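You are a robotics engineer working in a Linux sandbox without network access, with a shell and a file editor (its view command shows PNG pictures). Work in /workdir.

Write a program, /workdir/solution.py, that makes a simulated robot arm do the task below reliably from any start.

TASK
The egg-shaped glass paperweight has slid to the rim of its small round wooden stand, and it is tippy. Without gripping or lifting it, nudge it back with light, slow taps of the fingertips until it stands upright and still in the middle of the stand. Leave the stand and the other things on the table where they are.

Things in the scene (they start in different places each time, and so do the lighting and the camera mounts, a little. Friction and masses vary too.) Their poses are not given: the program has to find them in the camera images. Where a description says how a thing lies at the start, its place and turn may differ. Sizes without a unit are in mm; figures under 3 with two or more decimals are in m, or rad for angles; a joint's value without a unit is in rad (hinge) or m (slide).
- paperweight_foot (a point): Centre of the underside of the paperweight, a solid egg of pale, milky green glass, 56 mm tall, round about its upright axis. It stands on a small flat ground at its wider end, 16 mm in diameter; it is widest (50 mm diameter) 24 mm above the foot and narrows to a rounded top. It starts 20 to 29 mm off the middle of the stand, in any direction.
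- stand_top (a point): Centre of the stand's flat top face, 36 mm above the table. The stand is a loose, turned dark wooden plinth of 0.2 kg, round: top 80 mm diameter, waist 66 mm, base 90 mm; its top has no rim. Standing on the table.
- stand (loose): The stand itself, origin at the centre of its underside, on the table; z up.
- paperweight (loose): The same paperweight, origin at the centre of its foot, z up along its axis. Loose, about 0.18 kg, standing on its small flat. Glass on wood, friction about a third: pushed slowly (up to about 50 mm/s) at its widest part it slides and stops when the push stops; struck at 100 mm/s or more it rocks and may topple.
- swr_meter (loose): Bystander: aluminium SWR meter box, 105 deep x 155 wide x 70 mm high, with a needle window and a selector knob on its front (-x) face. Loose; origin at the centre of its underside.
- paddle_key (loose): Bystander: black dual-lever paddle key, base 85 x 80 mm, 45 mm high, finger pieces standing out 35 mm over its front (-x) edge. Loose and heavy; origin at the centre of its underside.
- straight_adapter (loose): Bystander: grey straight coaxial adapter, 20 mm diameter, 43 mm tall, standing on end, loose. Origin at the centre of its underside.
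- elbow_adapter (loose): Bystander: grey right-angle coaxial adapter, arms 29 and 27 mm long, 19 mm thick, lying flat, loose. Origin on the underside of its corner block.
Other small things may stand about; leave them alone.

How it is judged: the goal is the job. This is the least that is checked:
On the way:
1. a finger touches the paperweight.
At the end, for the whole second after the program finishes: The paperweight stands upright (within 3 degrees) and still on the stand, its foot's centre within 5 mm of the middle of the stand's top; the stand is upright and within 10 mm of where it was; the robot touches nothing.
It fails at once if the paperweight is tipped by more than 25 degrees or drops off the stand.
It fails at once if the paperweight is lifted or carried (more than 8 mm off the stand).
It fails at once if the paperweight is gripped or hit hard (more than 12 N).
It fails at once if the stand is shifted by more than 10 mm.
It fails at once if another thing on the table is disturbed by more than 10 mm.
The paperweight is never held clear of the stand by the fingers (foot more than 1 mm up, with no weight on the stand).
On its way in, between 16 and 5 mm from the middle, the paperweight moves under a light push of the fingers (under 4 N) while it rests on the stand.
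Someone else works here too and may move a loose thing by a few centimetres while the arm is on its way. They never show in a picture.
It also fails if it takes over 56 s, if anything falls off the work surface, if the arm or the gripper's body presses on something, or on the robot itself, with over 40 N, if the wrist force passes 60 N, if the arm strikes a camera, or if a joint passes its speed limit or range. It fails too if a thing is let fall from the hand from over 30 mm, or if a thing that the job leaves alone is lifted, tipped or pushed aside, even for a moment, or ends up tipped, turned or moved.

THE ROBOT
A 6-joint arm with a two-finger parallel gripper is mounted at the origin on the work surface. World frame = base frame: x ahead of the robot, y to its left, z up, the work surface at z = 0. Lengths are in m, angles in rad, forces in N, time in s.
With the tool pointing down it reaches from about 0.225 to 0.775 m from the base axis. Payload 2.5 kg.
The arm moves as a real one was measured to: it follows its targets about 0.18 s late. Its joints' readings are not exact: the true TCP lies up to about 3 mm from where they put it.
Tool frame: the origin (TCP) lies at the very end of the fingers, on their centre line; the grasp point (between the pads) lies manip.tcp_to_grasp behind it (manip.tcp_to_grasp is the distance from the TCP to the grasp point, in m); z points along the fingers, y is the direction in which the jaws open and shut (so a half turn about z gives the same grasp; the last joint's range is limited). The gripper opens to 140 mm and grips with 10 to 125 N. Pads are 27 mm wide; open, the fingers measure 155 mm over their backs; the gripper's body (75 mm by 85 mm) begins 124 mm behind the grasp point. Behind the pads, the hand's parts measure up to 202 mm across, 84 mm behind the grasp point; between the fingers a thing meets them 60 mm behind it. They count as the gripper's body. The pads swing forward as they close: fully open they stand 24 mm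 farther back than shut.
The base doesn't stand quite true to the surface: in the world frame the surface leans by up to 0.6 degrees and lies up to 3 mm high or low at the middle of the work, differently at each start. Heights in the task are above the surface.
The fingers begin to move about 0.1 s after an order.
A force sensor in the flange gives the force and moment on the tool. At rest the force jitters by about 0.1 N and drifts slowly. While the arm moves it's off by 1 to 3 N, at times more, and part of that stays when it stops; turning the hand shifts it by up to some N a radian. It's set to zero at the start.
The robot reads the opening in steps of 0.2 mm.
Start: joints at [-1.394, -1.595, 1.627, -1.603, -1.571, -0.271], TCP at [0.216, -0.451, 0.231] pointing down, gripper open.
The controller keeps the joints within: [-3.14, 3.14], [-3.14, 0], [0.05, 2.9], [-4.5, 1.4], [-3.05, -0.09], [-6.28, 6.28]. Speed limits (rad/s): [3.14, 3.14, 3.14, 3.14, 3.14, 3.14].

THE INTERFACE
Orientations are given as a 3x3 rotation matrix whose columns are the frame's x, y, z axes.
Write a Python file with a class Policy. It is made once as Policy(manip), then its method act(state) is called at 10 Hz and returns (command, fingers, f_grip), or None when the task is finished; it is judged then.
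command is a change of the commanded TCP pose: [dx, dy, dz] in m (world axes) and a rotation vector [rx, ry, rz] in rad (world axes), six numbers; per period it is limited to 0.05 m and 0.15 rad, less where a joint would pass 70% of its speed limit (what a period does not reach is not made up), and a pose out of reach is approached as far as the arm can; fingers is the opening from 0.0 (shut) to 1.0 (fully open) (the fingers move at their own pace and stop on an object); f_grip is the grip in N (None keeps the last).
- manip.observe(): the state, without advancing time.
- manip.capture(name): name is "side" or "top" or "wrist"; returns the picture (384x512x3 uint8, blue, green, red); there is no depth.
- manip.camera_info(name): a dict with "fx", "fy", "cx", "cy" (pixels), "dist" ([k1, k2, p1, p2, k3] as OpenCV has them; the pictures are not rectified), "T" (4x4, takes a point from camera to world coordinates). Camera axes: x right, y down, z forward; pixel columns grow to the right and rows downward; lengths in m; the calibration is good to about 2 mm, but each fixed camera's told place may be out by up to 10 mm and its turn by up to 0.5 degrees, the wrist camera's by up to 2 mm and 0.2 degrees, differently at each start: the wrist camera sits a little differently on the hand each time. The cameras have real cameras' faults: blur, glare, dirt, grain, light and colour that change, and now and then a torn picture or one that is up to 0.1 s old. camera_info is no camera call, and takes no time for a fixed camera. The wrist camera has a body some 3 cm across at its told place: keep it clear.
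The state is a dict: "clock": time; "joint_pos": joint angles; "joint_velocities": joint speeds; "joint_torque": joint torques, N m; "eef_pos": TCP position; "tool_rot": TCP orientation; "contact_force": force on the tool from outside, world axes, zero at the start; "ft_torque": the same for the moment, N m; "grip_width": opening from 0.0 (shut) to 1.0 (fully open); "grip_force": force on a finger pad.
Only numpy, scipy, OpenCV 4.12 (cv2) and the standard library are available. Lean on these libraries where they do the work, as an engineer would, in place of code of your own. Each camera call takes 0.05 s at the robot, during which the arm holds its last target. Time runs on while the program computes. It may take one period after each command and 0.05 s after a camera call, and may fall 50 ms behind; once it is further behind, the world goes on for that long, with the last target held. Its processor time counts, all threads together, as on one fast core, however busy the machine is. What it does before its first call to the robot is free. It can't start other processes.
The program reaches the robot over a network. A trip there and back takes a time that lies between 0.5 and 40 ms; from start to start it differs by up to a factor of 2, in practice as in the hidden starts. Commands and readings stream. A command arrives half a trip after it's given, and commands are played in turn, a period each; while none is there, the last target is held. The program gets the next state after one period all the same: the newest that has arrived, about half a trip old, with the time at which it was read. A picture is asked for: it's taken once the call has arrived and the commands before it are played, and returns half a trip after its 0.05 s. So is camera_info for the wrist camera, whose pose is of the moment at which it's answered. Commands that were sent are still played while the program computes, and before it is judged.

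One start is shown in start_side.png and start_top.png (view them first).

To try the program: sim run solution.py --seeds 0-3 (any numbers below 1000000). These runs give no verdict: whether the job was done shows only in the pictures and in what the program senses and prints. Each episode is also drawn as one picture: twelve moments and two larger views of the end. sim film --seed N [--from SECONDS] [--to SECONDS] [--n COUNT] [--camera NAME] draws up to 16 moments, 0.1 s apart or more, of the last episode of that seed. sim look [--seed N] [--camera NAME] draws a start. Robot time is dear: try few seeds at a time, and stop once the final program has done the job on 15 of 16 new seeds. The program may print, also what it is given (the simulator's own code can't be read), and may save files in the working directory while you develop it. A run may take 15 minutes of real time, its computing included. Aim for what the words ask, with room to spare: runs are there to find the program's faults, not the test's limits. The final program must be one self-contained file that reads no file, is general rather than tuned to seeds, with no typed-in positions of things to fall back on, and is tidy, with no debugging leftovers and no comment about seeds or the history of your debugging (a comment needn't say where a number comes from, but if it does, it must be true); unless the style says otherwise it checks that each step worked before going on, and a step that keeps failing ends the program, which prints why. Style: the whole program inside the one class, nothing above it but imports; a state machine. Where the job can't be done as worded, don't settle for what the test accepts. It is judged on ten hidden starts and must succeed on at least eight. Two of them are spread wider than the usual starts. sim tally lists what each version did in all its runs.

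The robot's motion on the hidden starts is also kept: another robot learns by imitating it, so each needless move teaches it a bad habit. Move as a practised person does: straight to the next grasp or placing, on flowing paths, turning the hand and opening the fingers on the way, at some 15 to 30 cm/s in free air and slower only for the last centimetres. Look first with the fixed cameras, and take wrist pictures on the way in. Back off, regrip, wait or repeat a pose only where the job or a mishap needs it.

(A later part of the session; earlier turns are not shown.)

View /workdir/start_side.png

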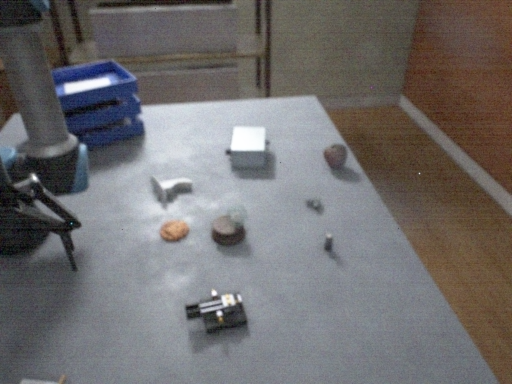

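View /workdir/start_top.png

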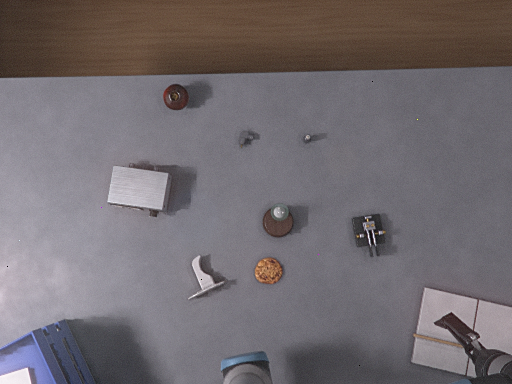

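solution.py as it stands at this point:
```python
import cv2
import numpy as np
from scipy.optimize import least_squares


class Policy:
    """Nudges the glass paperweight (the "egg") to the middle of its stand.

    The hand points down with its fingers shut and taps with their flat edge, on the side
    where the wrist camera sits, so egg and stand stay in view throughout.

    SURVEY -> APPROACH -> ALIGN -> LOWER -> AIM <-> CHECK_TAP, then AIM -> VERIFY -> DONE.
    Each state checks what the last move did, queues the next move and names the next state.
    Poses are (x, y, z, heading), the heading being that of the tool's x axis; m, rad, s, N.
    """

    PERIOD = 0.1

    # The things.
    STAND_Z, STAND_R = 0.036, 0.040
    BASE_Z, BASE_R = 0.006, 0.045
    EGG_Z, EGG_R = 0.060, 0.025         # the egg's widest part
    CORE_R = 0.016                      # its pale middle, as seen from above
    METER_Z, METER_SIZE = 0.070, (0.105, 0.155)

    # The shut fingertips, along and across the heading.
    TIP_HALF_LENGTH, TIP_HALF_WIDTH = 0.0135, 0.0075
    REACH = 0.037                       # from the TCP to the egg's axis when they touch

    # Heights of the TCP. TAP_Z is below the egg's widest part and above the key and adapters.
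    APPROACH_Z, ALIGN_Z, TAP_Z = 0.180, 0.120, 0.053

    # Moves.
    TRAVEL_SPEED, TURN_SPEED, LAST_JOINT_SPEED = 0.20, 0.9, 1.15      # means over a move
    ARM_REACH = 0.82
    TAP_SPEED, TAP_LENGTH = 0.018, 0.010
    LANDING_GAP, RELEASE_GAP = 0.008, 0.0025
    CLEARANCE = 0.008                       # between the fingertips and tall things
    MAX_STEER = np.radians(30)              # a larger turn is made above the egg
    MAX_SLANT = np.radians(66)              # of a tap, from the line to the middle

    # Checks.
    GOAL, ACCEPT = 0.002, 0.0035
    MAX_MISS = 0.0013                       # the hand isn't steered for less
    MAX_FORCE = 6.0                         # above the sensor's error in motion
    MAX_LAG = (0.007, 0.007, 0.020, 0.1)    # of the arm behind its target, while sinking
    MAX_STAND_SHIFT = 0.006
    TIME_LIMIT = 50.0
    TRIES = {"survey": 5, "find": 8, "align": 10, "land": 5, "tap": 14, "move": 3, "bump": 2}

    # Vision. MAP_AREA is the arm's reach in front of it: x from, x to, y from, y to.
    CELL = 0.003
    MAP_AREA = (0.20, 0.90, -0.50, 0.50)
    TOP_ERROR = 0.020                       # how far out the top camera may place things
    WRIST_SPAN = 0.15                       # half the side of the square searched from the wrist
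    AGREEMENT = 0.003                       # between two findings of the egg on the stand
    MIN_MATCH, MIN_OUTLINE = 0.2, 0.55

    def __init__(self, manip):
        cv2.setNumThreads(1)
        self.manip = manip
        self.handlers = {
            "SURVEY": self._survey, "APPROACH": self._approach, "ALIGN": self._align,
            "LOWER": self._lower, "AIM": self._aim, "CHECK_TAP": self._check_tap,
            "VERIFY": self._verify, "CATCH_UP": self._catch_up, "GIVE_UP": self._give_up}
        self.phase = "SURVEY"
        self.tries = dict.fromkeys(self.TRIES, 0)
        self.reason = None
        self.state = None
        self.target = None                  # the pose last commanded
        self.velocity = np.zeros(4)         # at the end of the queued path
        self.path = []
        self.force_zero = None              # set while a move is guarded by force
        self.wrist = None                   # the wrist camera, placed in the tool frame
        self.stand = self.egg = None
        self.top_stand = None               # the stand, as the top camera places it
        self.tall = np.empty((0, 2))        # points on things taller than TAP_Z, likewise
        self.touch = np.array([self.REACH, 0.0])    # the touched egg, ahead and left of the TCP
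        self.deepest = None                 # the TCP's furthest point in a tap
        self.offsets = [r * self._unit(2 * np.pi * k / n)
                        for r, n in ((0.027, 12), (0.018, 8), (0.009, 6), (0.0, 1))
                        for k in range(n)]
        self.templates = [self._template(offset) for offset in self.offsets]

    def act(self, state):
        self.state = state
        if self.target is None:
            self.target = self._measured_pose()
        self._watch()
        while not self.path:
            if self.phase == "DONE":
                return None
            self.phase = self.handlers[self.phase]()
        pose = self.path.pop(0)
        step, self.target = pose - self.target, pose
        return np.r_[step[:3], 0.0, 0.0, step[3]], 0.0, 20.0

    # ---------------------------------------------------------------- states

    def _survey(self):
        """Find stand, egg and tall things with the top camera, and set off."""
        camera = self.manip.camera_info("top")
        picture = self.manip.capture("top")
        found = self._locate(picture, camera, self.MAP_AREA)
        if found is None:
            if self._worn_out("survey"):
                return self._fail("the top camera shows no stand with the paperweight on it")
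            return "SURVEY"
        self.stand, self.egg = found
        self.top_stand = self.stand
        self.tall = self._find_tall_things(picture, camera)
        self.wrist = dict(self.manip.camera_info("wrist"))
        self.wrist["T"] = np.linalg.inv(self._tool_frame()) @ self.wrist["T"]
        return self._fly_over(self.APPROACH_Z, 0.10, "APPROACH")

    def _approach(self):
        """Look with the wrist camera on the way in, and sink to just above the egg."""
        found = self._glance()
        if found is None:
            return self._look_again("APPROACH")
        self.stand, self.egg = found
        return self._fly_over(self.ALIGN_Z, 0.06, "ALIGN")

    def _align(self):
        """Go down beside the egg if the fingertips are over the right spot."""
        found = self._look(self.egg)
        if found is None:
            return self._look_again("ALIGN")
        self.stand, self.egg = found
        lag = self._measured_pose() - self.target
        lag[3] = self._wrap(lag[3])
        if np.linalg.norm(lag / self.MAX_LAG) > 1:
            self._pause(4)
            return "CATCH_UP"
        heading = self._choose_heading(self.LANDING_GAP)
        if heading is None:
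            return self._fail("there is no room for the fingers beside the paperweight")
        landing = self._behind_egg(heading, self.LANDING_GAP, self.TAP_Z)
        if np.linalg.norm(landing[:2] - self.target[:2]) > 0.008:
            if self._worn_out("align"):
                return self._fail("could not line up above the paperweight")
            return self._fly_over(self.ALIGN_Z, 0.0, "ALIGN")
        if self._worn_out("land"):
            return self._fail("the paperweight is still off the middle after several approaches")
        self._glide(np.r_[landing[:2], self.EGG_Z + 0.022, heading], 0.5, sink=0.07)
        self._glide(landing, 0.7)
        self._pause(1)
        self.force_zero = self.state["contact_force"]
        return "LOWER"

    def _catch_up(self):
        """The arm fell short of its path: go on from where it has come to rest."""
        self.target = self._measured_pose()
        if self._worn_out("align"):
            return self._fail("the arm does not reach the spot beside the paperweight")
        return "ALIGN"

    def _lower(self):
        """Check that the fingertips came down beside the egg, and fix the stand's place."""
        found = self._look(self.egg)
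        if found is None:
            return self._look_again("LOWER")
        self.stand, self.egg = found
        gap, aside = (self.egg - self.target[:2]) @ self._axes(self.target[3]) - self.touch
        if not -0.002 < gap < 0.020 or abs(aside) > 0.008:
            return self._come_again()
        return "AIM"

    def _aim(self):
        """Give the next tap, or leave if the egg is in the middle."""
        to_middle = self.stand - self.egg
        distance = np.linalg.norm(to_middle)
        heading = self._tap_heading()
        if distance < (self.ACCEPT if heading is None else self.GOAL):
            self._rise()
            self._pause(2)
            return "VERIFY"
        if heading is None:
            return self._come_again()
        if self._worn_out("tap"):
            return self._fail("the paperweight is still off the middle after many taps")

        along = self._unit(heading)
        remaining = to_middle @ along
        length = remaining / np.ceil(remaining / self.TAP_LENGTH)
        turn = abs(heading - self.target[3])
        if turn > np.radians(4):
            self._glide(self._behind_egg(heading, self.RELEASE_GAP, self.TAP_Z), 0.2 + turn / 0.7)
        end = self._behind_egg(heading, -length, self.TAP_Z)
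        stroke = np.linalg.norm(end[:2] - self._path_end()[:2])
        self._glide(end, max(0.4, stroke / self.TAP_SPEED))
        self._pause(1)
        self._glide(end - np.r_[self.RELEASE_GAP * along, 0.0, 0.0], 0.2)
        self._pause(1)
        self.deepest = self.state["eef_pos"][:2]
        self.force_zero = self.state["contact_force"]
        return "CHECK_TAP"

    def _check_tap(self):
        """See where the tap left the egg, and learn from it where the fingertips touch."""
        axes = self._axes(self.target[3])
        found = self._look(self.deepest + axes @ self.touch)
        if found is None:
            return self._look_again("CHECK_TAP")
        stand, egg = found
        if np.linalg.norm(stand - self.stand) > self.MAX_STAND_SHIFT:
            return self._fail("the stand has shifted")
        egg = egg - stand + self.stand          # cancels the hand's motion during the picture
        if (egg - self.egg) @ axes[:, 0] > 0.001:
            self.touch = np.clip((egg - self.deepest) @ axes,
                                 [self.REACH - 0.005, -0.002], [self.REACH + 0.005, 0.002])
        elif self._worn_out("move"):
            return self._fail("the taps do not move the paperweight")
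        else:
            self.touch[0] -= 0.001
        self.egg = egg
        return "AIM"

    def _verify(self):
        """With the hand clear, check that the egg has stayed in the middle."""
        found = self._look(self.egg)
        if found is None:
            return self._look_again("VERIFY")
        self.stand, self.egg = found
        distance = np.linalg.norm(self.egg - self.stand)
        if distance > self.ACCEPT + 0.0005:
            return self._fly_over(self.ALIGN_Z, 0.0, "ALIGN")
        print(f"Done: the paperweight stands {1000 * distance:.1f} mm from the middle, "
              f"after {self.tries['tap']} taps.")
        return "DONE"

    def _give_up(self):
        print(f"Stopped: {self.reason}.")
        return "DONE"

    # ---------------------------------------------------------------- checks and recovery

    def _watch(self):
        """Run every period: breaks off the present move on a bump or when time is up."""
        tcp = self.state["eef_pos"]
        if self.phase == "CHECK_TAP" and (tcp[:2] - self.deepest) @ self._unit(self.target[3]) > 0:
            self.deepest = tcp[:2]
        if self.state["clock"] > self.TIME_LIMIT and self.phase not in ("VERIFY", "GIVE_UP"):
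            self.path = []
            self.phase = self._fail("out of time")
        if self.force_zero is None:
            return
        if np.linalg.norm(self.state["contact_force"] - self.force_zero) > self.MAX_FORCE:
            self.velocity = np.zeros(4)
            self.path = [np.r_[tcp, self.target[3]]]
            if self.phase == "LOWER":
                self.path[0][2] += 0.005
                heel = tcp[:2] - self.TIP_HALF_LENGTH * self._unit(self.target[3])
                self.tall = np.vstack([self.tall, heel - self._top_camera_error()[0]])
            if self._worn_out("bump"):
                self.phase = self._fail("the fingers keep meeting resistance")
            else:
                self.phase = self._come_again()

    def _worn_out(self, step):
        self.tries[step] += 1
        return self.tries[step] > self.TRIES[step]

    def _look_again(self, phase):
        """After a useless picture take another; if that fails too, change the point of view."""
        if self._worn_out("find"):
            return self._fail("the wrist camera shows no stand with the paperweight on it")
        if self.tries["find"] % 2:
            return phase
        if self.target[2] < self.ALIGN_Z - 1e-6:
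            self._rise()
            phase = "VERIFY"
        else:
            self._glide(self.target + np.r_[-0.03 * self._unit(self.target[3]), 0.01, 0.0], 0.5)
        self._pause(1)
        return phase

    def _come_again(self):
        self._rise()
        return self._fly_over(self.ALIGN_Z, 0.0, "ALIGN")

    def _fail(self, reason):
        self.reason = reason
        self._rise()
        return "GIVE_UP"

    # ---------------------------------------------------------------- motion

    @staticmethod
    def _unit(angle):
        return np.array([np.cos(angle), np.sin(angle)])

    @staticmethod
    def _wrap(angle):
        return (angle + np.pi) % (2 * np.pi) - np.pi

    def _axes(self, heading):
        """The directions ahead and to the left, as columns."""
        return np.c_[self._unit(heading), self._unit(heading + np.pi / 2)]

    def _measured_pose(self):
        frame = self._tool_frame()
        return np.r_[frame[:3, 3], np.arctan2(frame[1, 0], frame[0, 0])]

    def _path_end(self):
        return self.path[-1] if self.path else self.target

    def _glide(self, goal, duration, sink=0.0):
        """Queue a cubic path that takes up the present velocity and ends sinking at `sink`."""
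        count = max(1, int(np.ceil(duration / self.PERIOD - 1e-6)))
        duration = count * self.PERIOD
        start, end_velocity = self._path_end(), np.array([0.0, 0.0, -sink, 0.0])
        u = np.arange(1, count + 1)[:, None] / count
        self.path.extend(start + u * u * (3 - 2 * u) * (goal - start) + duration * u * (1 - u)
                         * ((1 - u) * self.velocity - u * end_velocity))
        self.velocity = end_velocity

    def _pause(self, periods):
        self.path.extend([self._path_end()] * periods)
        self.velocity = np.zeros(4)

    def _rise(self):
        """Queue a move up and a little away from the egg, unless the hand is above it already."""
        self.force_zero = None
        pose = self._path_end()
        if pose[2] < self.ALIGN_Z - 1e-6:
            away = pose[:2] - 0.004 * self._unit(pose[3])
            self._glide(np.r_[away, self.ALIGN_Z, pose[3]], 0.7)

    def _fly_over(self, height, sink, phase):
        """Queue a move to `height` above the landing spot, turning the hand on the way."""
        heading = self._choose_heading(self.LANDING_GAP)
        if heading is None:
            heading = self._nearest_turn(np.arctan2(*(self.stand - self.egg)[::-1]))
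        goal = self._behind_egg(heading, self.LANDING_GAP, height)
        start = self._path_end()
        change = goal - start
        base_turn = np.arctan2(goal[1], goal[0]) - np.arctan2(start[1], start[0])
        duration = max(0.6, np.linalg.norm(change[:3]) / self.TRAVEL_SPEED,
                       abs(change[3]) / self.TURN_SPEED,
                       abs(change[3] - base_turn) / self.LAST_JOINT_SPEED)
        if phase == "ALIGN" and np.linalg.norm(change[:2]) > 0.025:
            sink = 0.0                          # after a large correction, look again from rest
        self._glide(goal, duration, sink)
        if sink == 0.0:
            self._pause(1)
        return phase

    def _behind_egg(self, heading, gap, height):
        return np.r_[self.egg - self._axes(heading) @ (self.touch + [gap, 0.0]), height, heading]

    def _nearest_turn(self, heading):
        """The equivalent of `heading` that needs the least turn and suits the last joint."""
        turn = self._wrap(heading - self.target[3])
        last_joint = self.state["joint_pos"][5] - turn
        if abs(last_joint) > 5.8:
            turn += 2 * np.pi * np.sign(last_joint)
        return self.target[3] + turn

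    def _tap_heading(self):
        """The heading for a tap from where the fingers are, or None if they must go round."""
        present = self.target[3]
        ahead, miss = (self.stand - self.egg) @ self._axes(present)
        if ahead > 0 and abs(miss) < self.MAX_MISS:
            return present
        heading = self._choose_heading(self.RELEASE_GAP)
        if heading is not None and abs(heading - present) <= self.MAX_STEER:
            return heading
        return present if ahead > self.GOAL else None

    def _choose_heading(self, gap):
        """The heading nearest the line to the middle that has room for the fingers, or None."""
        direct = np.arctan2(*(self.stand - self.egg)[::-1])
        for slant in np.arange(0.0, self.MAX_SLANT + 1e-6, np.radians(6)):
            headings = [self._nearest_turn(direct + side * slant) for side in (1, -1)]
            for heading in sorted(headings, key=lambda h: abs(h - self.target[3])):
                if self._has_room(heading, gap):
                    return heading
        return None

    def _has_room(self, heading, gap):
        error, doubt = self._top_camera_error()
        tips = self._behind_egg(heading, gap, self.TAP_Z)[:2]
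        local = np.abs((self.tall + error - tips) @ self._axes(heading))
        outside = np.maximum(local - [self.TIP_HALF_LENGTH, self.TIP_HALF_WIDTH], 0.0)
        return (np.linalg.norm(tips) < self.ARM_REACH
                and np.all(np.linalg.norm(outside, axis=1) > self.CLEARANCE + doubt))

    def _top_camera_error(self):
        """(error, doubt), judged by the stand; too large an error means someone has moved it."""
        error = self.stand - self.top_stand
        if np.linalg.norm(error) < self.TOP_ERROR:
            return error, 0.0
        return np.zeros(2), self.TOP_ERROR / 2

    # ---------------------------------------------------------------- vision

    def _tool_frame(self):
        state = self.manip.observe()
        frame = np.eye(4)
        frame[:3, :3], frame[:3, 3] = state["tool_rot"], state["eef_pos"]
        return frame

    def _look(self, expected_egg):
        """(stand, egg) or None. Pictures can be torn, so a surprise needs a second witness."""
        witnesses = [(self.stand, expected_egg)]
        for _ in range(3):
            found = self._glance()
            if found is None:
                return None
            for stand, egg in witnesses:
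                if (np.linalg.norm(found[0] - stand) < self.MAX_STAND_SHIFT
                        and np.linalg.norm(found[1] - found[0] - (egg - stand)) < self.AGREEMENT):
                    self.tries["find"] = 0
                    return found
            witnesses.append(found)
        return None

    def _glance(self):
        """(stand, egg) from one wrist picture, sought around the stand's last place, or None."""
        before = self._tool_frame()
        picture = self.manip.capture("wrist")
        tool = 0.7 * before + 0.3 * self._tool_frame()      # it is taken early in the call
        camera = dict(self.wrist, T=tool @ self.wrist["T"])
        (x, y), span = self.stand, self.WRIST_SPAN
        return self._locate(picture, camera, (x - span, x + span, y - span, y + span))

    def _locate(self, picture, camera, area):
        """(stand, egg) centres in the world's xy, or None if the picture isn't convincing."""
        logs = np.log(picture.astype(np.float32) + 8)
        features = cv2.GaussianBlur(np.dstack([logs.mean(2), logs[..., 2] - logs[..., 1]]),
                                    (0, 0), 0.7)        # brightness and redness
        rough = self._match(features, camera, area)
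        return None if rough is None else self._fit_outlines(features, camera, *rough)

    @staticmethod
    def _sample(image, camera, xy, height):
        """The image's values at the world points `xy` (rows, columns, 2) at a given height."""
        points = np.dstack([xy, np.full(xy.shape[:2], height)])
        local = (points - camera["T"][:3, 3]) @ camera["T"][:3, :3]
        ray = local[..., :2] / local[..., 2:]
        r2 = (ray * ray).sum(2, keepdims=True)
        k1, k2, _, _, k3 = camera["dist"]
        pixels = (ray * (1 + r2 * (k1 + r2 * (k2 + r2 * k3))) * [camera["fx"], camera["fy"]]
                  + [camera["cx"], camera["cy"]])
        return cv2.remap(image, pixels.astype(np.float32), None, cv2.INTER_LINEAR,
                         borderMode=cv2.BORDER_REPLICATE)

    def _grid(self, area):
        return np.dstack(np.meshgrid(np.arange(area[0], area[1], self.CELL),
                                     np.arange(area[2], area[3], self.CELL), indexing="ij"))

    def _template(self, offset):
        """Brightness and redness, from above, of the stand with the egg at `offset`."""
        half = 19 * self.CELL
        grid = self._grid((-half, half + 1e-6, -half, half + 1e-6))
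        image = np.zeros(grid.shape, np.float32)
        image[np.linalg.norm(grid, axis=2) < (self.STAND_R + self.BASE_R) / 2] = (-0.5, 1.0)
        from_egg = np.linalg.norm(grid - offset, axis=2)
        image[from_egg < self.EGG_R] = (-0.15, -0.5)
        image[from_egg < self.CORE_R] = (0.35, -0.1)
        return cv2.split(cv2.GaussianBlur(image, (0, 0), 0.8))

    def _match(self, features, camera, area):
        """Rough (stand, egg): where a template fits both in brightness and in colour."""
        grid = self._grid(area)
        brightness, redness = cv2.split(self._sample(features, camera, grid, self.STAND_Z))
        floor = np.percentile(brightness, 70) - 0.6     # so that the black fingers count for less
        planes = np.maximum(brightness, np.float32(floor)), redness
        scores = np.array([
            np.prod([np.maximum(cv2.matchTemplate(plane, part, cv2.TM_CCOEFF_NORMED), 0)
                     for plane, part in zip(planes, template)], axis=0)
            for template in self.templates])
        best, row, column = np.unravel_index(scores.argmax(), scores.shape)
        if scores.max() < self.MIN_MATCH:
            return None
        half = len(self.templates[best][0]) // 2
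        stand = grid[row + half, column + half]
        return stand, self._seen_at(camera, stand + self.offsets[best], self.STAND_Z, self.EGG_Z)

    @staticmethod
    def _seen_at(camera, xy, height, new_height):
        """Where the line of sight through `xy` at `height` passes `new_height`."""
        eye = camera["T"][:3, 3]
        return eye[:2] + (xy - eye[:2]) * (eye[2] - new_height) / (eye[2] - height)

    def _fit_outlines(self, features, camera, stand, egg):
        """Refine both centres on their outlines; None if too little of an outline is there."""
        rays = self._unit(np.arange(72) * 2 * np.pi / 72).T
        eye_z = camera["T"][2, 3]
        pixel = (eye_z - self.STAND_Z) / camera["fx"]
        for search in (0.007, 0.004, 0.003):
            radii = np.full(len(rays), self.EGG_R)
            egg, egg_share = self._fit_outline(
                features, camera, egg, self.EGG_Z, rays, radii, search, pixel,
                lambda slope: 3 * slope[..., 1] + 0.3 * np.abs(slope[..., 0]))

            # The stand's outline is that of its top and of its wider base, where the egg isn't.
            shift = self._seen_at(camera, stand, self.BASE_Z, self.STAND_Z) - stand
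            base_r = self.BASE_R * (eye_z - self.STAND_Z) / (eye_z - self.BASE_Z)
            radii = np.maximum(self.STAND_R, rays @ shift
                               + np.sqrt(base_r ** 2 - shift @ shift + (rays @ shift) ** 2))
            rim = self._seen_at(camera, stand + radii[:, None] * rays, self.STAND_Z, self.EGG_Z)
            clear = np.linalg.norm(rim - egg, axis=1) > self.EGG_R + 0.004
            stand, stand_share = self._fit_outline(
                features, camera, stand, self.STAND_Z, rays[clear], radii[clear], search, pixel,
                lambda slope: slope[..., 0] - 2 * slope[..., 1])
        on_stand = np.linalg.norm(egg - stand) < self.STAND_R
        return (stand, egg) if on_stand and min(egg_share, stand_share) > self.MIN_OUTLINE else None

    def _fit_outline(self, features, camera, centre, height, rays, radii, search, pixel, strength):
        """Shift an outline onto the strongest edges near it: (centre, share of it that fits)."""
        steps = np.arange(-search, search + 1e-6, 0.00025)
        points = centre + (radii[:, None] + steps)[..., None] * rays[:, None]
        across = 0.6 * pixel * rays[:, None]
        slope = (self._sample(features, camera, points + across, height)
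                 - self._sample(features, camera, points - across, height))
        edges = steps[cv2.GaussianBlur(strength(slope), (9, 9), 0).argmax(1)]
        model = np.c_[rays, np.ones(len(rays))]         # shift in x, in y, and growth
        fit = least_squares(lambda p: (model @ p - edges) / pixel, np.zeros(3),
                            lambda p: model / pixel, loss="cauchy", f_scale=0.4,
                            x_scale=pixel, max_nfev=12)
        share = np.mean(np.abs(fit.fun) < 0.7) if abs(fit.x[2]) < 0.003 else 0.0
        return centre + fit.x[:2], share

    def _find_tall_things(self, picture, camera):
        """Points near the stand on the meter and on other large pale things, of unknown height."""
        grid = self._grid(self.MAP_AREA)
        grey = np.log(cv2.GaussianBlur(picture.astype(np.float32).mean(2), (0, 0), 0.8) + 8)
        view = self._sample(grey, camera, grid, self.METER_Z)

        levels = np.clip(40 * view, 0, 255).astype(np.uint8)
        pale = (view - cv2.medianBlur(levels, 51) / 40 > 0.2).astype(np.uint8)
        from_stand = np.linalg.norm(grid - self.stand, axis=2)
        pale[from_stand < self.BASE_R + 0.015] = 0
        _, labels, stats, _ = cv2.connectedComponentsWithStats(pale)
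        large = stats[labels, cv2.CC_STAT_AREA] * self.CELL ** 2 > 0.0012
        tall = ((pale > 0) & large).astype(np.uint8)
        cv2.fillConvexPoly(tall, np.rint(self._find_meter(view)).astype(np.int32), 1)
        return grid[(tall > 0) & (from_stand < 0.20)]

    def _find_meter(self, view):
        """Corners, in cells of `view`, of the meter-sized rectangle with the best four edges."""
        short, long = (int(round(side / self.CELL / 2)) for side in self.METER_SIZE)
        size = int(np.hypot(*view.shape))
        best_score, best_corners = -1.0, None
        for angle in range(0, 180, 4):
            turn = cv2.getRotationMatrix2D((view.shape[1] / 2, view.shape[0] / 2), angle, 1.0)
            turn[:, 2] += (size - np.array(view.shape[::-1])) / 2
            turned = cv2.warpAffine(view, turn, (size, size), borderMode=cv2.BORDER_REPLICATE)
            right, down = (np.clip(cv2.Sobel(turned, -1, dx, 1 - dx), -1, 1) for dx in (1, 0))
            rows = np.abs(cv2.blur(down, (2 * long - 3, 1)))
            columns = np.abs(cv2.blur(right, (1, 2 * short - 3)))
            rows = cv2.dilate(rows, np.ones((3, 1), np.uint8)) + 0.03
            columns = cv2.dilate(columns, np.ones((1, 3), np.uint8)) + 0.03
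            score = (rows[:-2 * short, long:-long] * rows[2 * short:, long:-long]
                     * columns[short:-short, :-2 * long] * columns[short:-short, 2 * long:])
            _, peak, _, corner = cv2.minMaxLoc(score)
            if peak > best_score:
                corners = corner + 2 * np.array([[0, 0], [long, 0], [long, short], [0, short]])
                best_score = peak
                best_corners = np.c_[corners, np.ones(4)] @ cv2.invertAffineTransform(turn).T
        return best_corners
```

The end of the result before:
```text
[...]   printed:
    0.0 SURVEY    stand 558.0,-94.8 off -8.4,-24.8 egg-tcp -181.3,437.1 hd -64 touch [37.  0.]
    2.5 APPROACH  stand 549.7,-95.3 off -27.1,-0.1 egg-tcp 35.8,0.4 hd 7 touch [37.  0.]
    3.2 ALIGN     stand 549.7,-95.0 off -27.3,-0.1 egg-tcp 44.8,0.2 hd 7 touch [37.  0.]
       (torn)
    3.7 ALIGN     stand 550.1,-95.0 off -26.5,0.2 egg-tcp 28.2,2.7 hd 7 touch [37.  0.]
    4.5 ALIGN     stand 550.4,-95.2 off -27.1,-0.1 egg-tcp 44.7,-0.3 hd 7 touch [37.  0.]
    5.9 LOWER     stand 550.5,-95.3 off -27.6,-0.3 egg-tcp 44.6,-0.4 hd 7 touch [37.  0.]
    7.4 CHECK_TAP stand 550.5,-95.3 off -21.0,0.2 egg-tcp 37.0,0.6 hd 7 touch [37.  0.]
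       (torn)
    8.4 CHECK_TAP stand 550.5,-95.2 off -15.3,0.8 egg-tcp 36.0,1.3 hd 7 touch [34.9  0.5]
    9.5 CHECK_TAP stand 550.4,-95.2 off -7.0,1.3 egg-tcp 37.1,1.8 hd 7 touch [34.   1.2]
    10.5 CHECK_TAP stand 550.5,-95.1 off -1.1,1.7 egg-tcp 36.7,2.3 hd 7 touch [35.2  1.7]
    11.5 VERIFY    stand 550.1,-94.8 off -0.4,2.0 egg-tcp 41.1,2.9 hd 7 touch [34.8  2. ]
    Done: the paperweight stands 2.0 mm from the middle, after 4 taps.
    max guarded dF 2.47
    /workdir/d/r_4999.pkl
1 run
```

```bash
cd /workdir; python3 - <<'E'
s=open('solution.py').read()
s=s.replace("    REACH = 0.037                       # from","    TOUCH = 0.037                       # from").replace("self.REACH","self.TOUCH")
s=s.replace("""    Each state checks what the last move did, queues the next move and names the next state.
""","""    Each state checks what the last move did, queues the next move and names the next state.
    A step that keeps failing leads to GIVE_UP, which prints why.
""")
s=s.replace("GOAL, ACCEPT = 0.002, 0.0035\n","GOAL, ACCEPT = 0.002, 0.0035            # tap on until GOAL; go round again only beyond ACCEPT\n")
open('solution.py','w').write(s)
E
sim run solution.py --seeds 2000-2007 > f1.txt; grep -v -e drawn -e printed f1.txt
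```

```text
seed 2000: ran (10.67 s, 0.13 s of it while the program computed)
  peaks (forces smoothed over 0.04 s; joint_speed as a share of its limit): {'wrist_N': 0.81, 'joint_speed': 0.22}
    Done: the paperweight stands 0.8 mm from the middle, after 3 taps.
seed 2001: ran (11.88 s, 0.14 s of it while the program computed)
  peaks (forces smoothed over 0.04 s; joint_speed as a share of its limit): {'wrist_N': 0.68, 'joint_speed': 0.24}
    Done: the paperweight stands 0.8 mm from the middle, after 3 taps.
seed 2002: ran (11.76 s, 0.12 s of it while the program computed)
  peaks (forces smoothed over 0.04 s; joint_speed as a share of its limit): {'wrist_N': 0.9, 'joint_speed': 0.22}
    Done: the paperweight stands 1.7 mm from the middle, after 3 taps.
seed 2003: ran (13.52 s, 0.13 s of it while the program computed)
  peaks (forces smoothed over 0.04 s; joint_speed as a share of its limit): {'wrist_N': 0.7, 'joint_speed': 0.32}
    Done: the paperweight stands 1.5 mm from the middle, after 4 taps.
seed 2004: ran (10.3 s, 0.12 s of it while the program computed)
  peaks (forces smoothed over 0.04 s; joint_speed as a share of its limit): {'wrist_N': 1.18, 'joint_speed': 0.24}
    Done: the paperweight stands 0.2 mm from the middle, after 3 taps.
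seed 2005: ran (11.92 s, 0.13 s of it while the program computed)
  peaks (forces smoothed over 0.04 s; joint_speed as a share of its limit): {'wrist_N': 1.05, 'joint_speed': 0.32}
    Done: the paperweight stands 1.8 mm from the middle, after 3 taps.
seed 2006: ran (11.47 s, 0.13 s of it while the program computed)
  peaks (forces smoothed over 0.04 s; joint_speed as a share of its limit): {'wrist_N': 0.92, 'joint_speed': 0.51}
    Done: the paperweight stands 1.3 mm from the middle, after 3 taps.
seed 2007: ran (11.39 s, 0.12 s of it while the program computed)
  peaks (forces smoothed over 0.04 s; joint_speed as a share of its limit): {'wrist_N': 0.7, 'joint_speed': 0.21}
    Done: the paperweight stands 0.8 mm from the middle, after 3 taps.
8 run
```

```bash
cd /workdir; sim run solution.py --seeds 2008-2015 > f2.txt; grep -v -e drawn -e printed f2.txt; python3 - <<'E'
import re,cv2,numpy as np
F=re.findall(r'picture: (\S+)',open('f1.txt').read()+open('f2.txt').read())
T=[];U=[]
for f in F:
    im=cv2.imread(f);T.append(cv2.resize(im[800:960,235:395],None,fx=2.5,fy=2.5,interpolation=cv2.INTER_CUBIC))
    a=cv2.cvtColor(im[:225,:300],6);b=cv2.cvtColor(im[450:675,900:1200],6)
    U.append(cv2.resize(np.dstack([a,a,b])[50:,60:],None,fx=2,fy=2,interpolation=cv2.INTER_CUBIC))
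for n,X in(('e',T),('u',U)): cv2.imwrite(f'pics/{n}.png',np.vstack([np.hstack(X[i:i+4]) for i in range(0,16,4)]))
E
sim tally
```

View /workdir/pics/e.png

View /workdir/pics/u.png

```text
seed 2008: ran (11.31 s, 0.12 s of it while the program computed)
  peaks (forces smoothed over 0.04 s; joint_speed as a share of its limit): {'wrist_N': 1.05, 'joint_speed': 0.23}
    Done: the paperweight stands 0.5 mm from the middle, after 3 taps.
seed 2009: ran (11.89 s, 0.12 s of it while the program computed)
  peaks (forces smoothed over 0.04 s; joint_speed as a share of its limit): {'wrist_N': 0.91, 'joint_speed': 0.56}
    Done: the paperweight stands 1.0 mm from the middle, after 3 taps.
seed 2010: ran (12.06 s, 0.13 s of it while the program computed)
  peaks (forces smoothed over 0.04 s; joint_speed as a share of its limit): {'wrist_N': 0.7, 'joint_speed': 0.49}
    Done: the paperweight stands 1.9 mm from the middle, after 4 taps.
seed 2011: ran (10.93 s, 0.13 s of it while the program computed)
  peaks (forces smoothed over 0.04 s; joint_speed as a share of its limit): {'wrist_N': 0.9, 'joint_speed': 0.19}
    Done: the paperweight stands 1.1 mm from the middle, after 3 taps.
seed 2012: ran (11.92 s, 0.12 s of it while the program computed)
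  peaks (forces smoothed over 0.04 s; joint_speed as a share of its limit): {'wrist_N': 0.78, 'joint_speed': 0.23}
    Done: the paperweight stands 0.6 mm from the middle, after 4 taps.
seed 2013: ran (12.37 s, 0.12 s of it while the program computed)
  peaks (forces smoothed over 0.04 s; joint_speed as a share of its limit): {'wrist_N': 0.88, 'joint_speed': 0.55}
    Done: the paperweight stands 1.1 mm from the middle, after 3 taps.
seed 2014: ran (11.87 s, 0.12 s of it while the program computed)
  peaks (forces smoothed over 0.04 s; joint_speed as a share of its limit): {'wrist_N': 0.97, 'joint_speed': 0.49}
    Done: the paperweight stands 1.5 mm from the middle, after 3 taps.
seed 2015: ran (11.26 s, 0.12 s of it while the program computed)
  peaks (forces smoothed over 0.04 s; joint_speed as a share of its limit): {'wrist_N': 1.1, 'joint_speed': 0.27}
    Done: the paperweight stands 1.6 mm from the middle, after 3 taps.
8 run
version 1, probe.py: 12 runs, on seeds 0-11; peak wrist force 0 N, highest fall 0 mm, largest shift of a thing to be left alone 0 mm
version 2, probe2.py: 4 runs, on seeds 0-3; peak wrist force 1 N, highest fall 0 mm, largest shift of a thing to be left alone 0 mm
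version 3, dev.py: 4 runs, on seeds 0-3; peak wrist force 1 N, highest fall 0 mm, largest shift of a thing to be left alone 0 mm
version 4, dev2.py: 2 runs, on seeds 4-5; peak wrist force 1 N, highest fall 0 mm, largest shift of a thing to be left alone 0 mm
version 5, dev.py: 8 runs, on seeds 6,8-9,103,117,123,150,156; peak wrist force 1 N, highest fall 0 mm, largest shift of a thing to be left alone 0 mm
version 6, devA.py: 1 runs, on seeds 7; peak wrist force 1 N, highest fall 0 mm, largest shift of a thing to be left alone 0 mm
version 7, devB.py: 2 runs, on seeds 10-11; peak wrist force 1 N, highest fall 0 mm, largest shift of a thing to be left alone 0 mm
version 8, probe3.py: 1 runs, on seeds 0; peak wrist force 2 N, highest fall 0 mm, largest shift of a thing to be left alone 0 mm
version 9, devA.py: 1 runs, on seeds 7; peak wrist force 1 N, highest fall 0 mm, largest shift of a thing to be left alone 0 mm
version 10, devB.py: 1 runs, on seeds 0; peak wrist force 1 N, highest fall 0 mm, largest shift of a thing to be left alone 0 mm
version 11, solution.py as it stands: 16 runs, on seeds 2000-2015; peak wrist force 1 N, highest fall 0 mm, largest shift of a thing to be left alone 0 mm
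```

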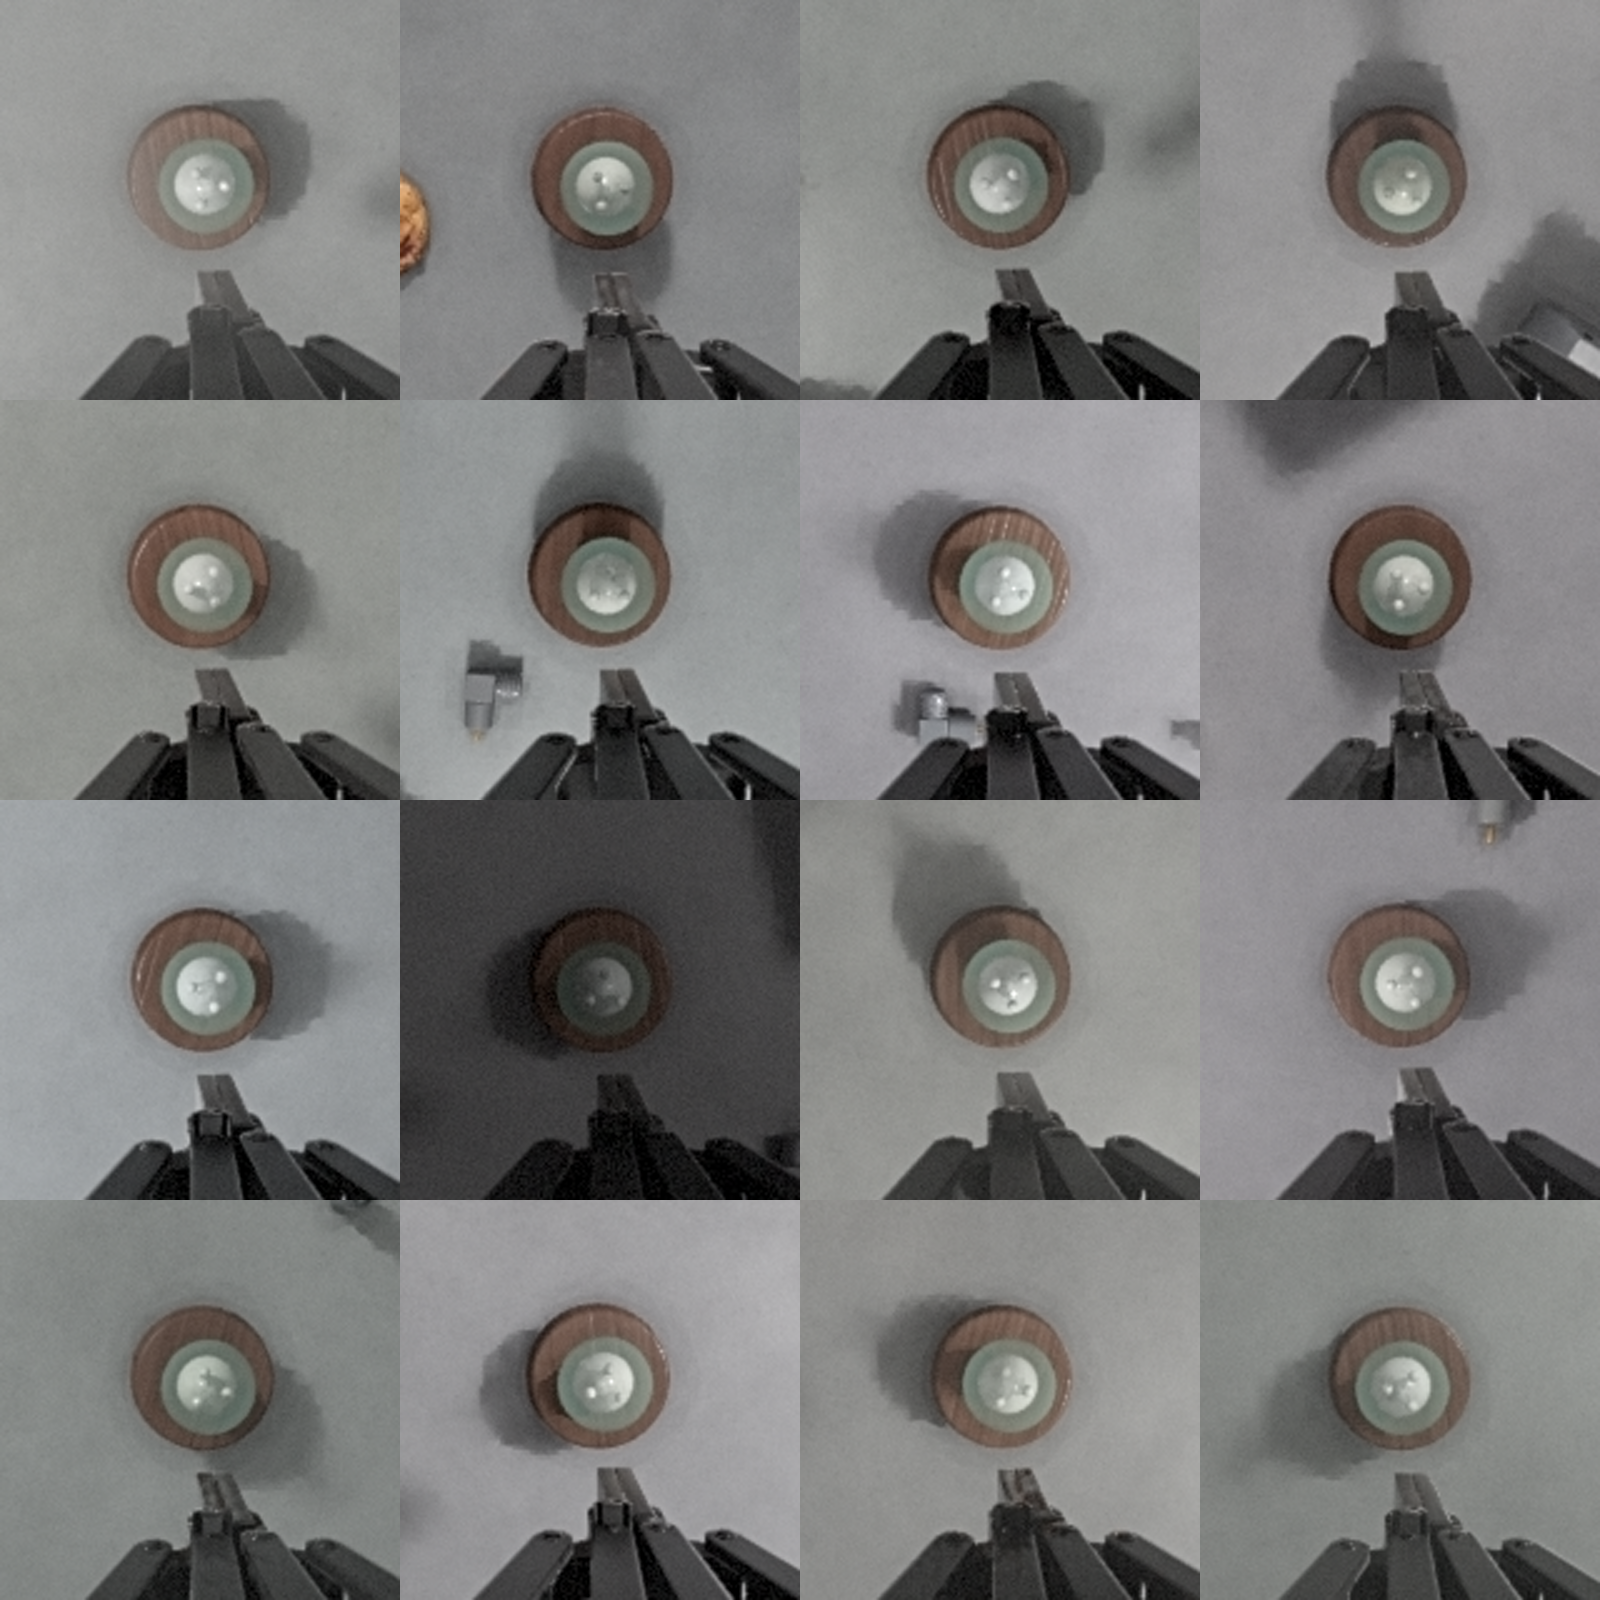

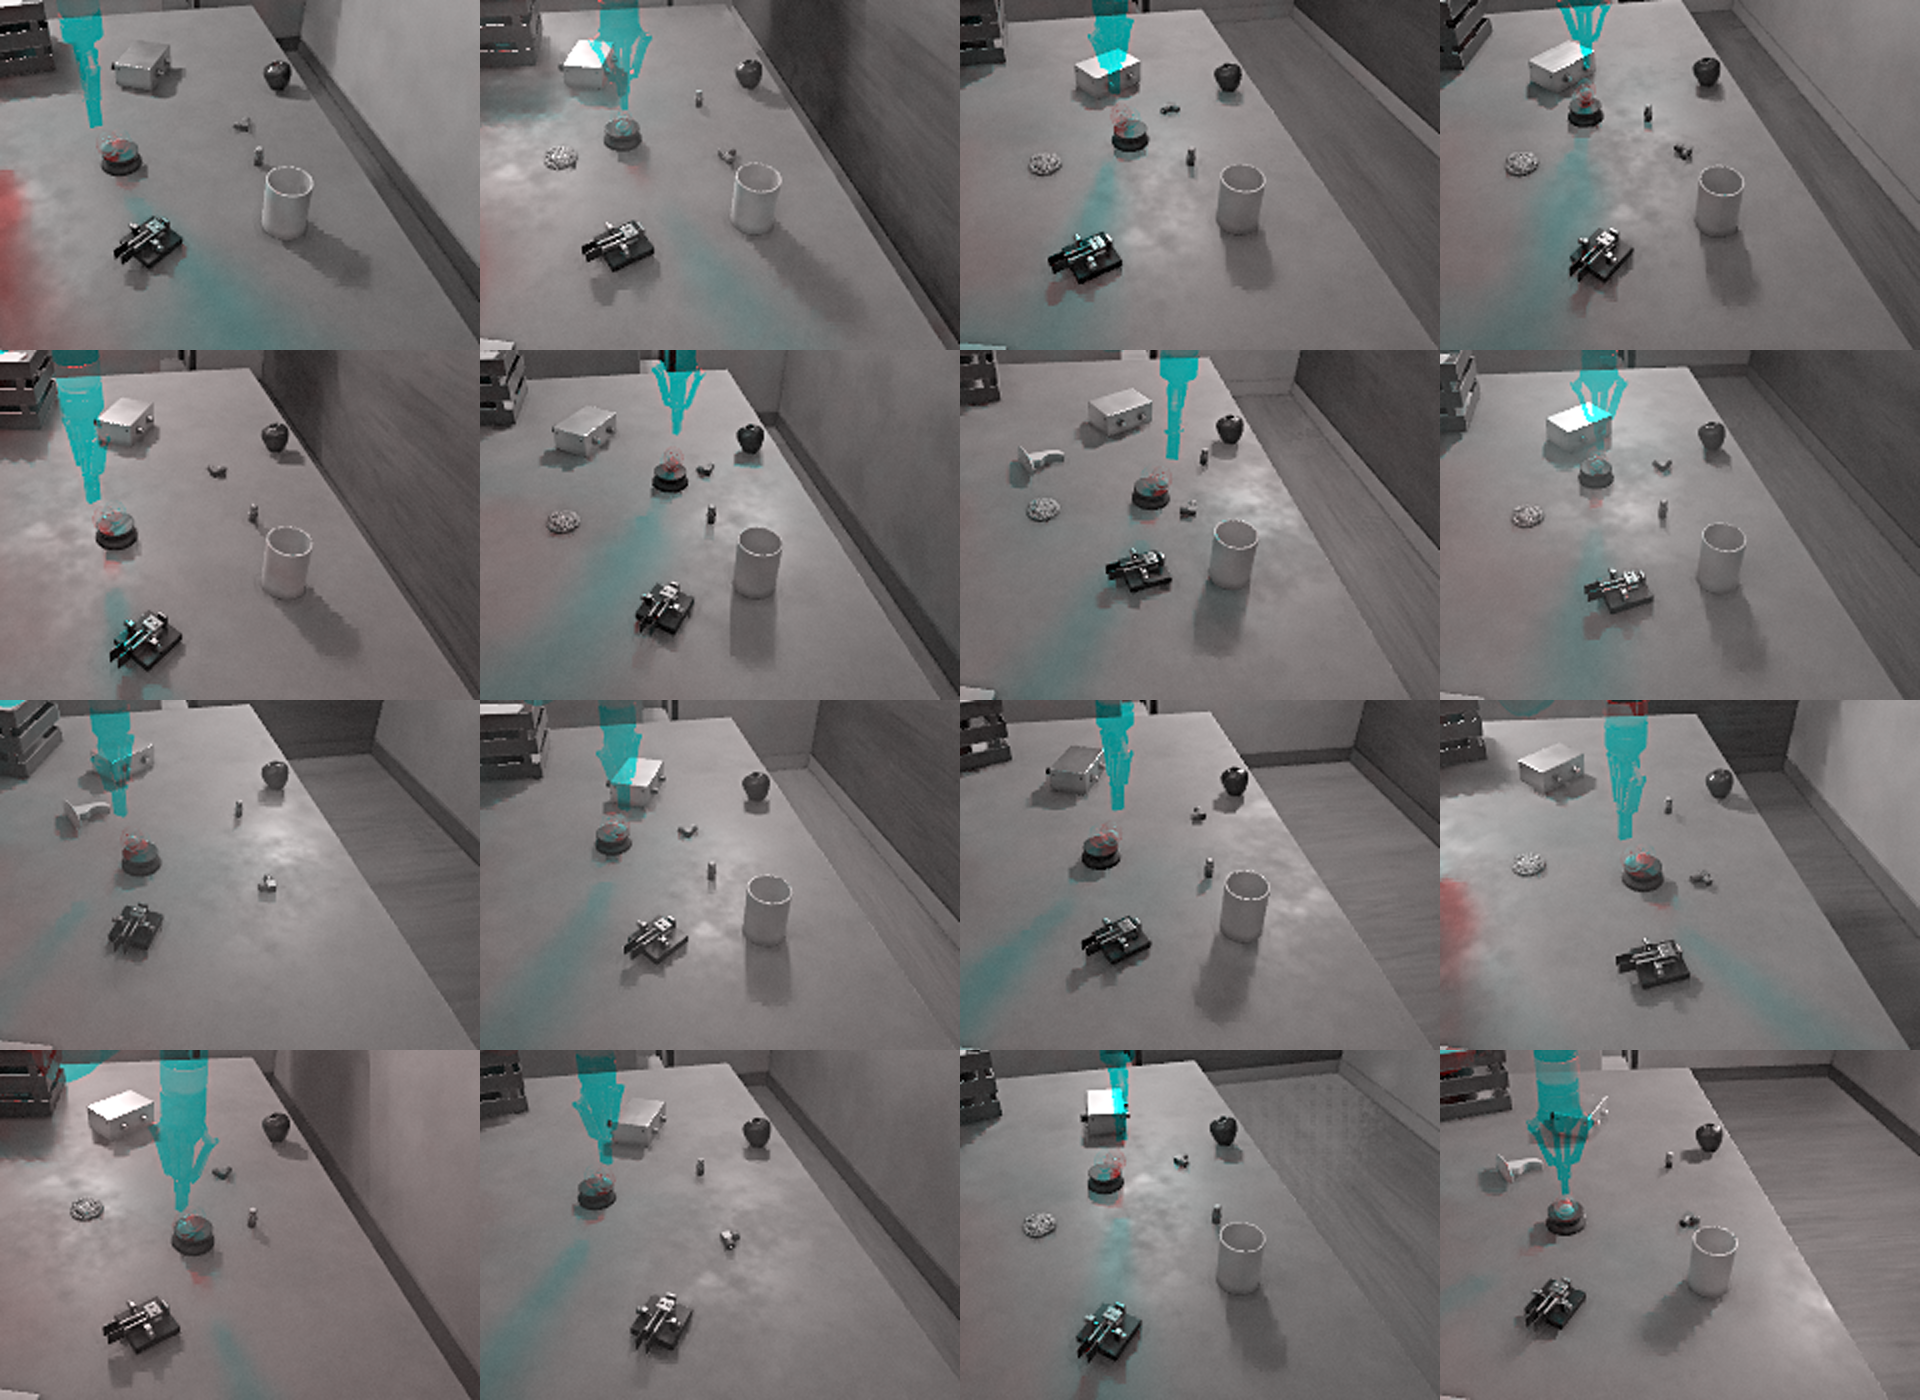

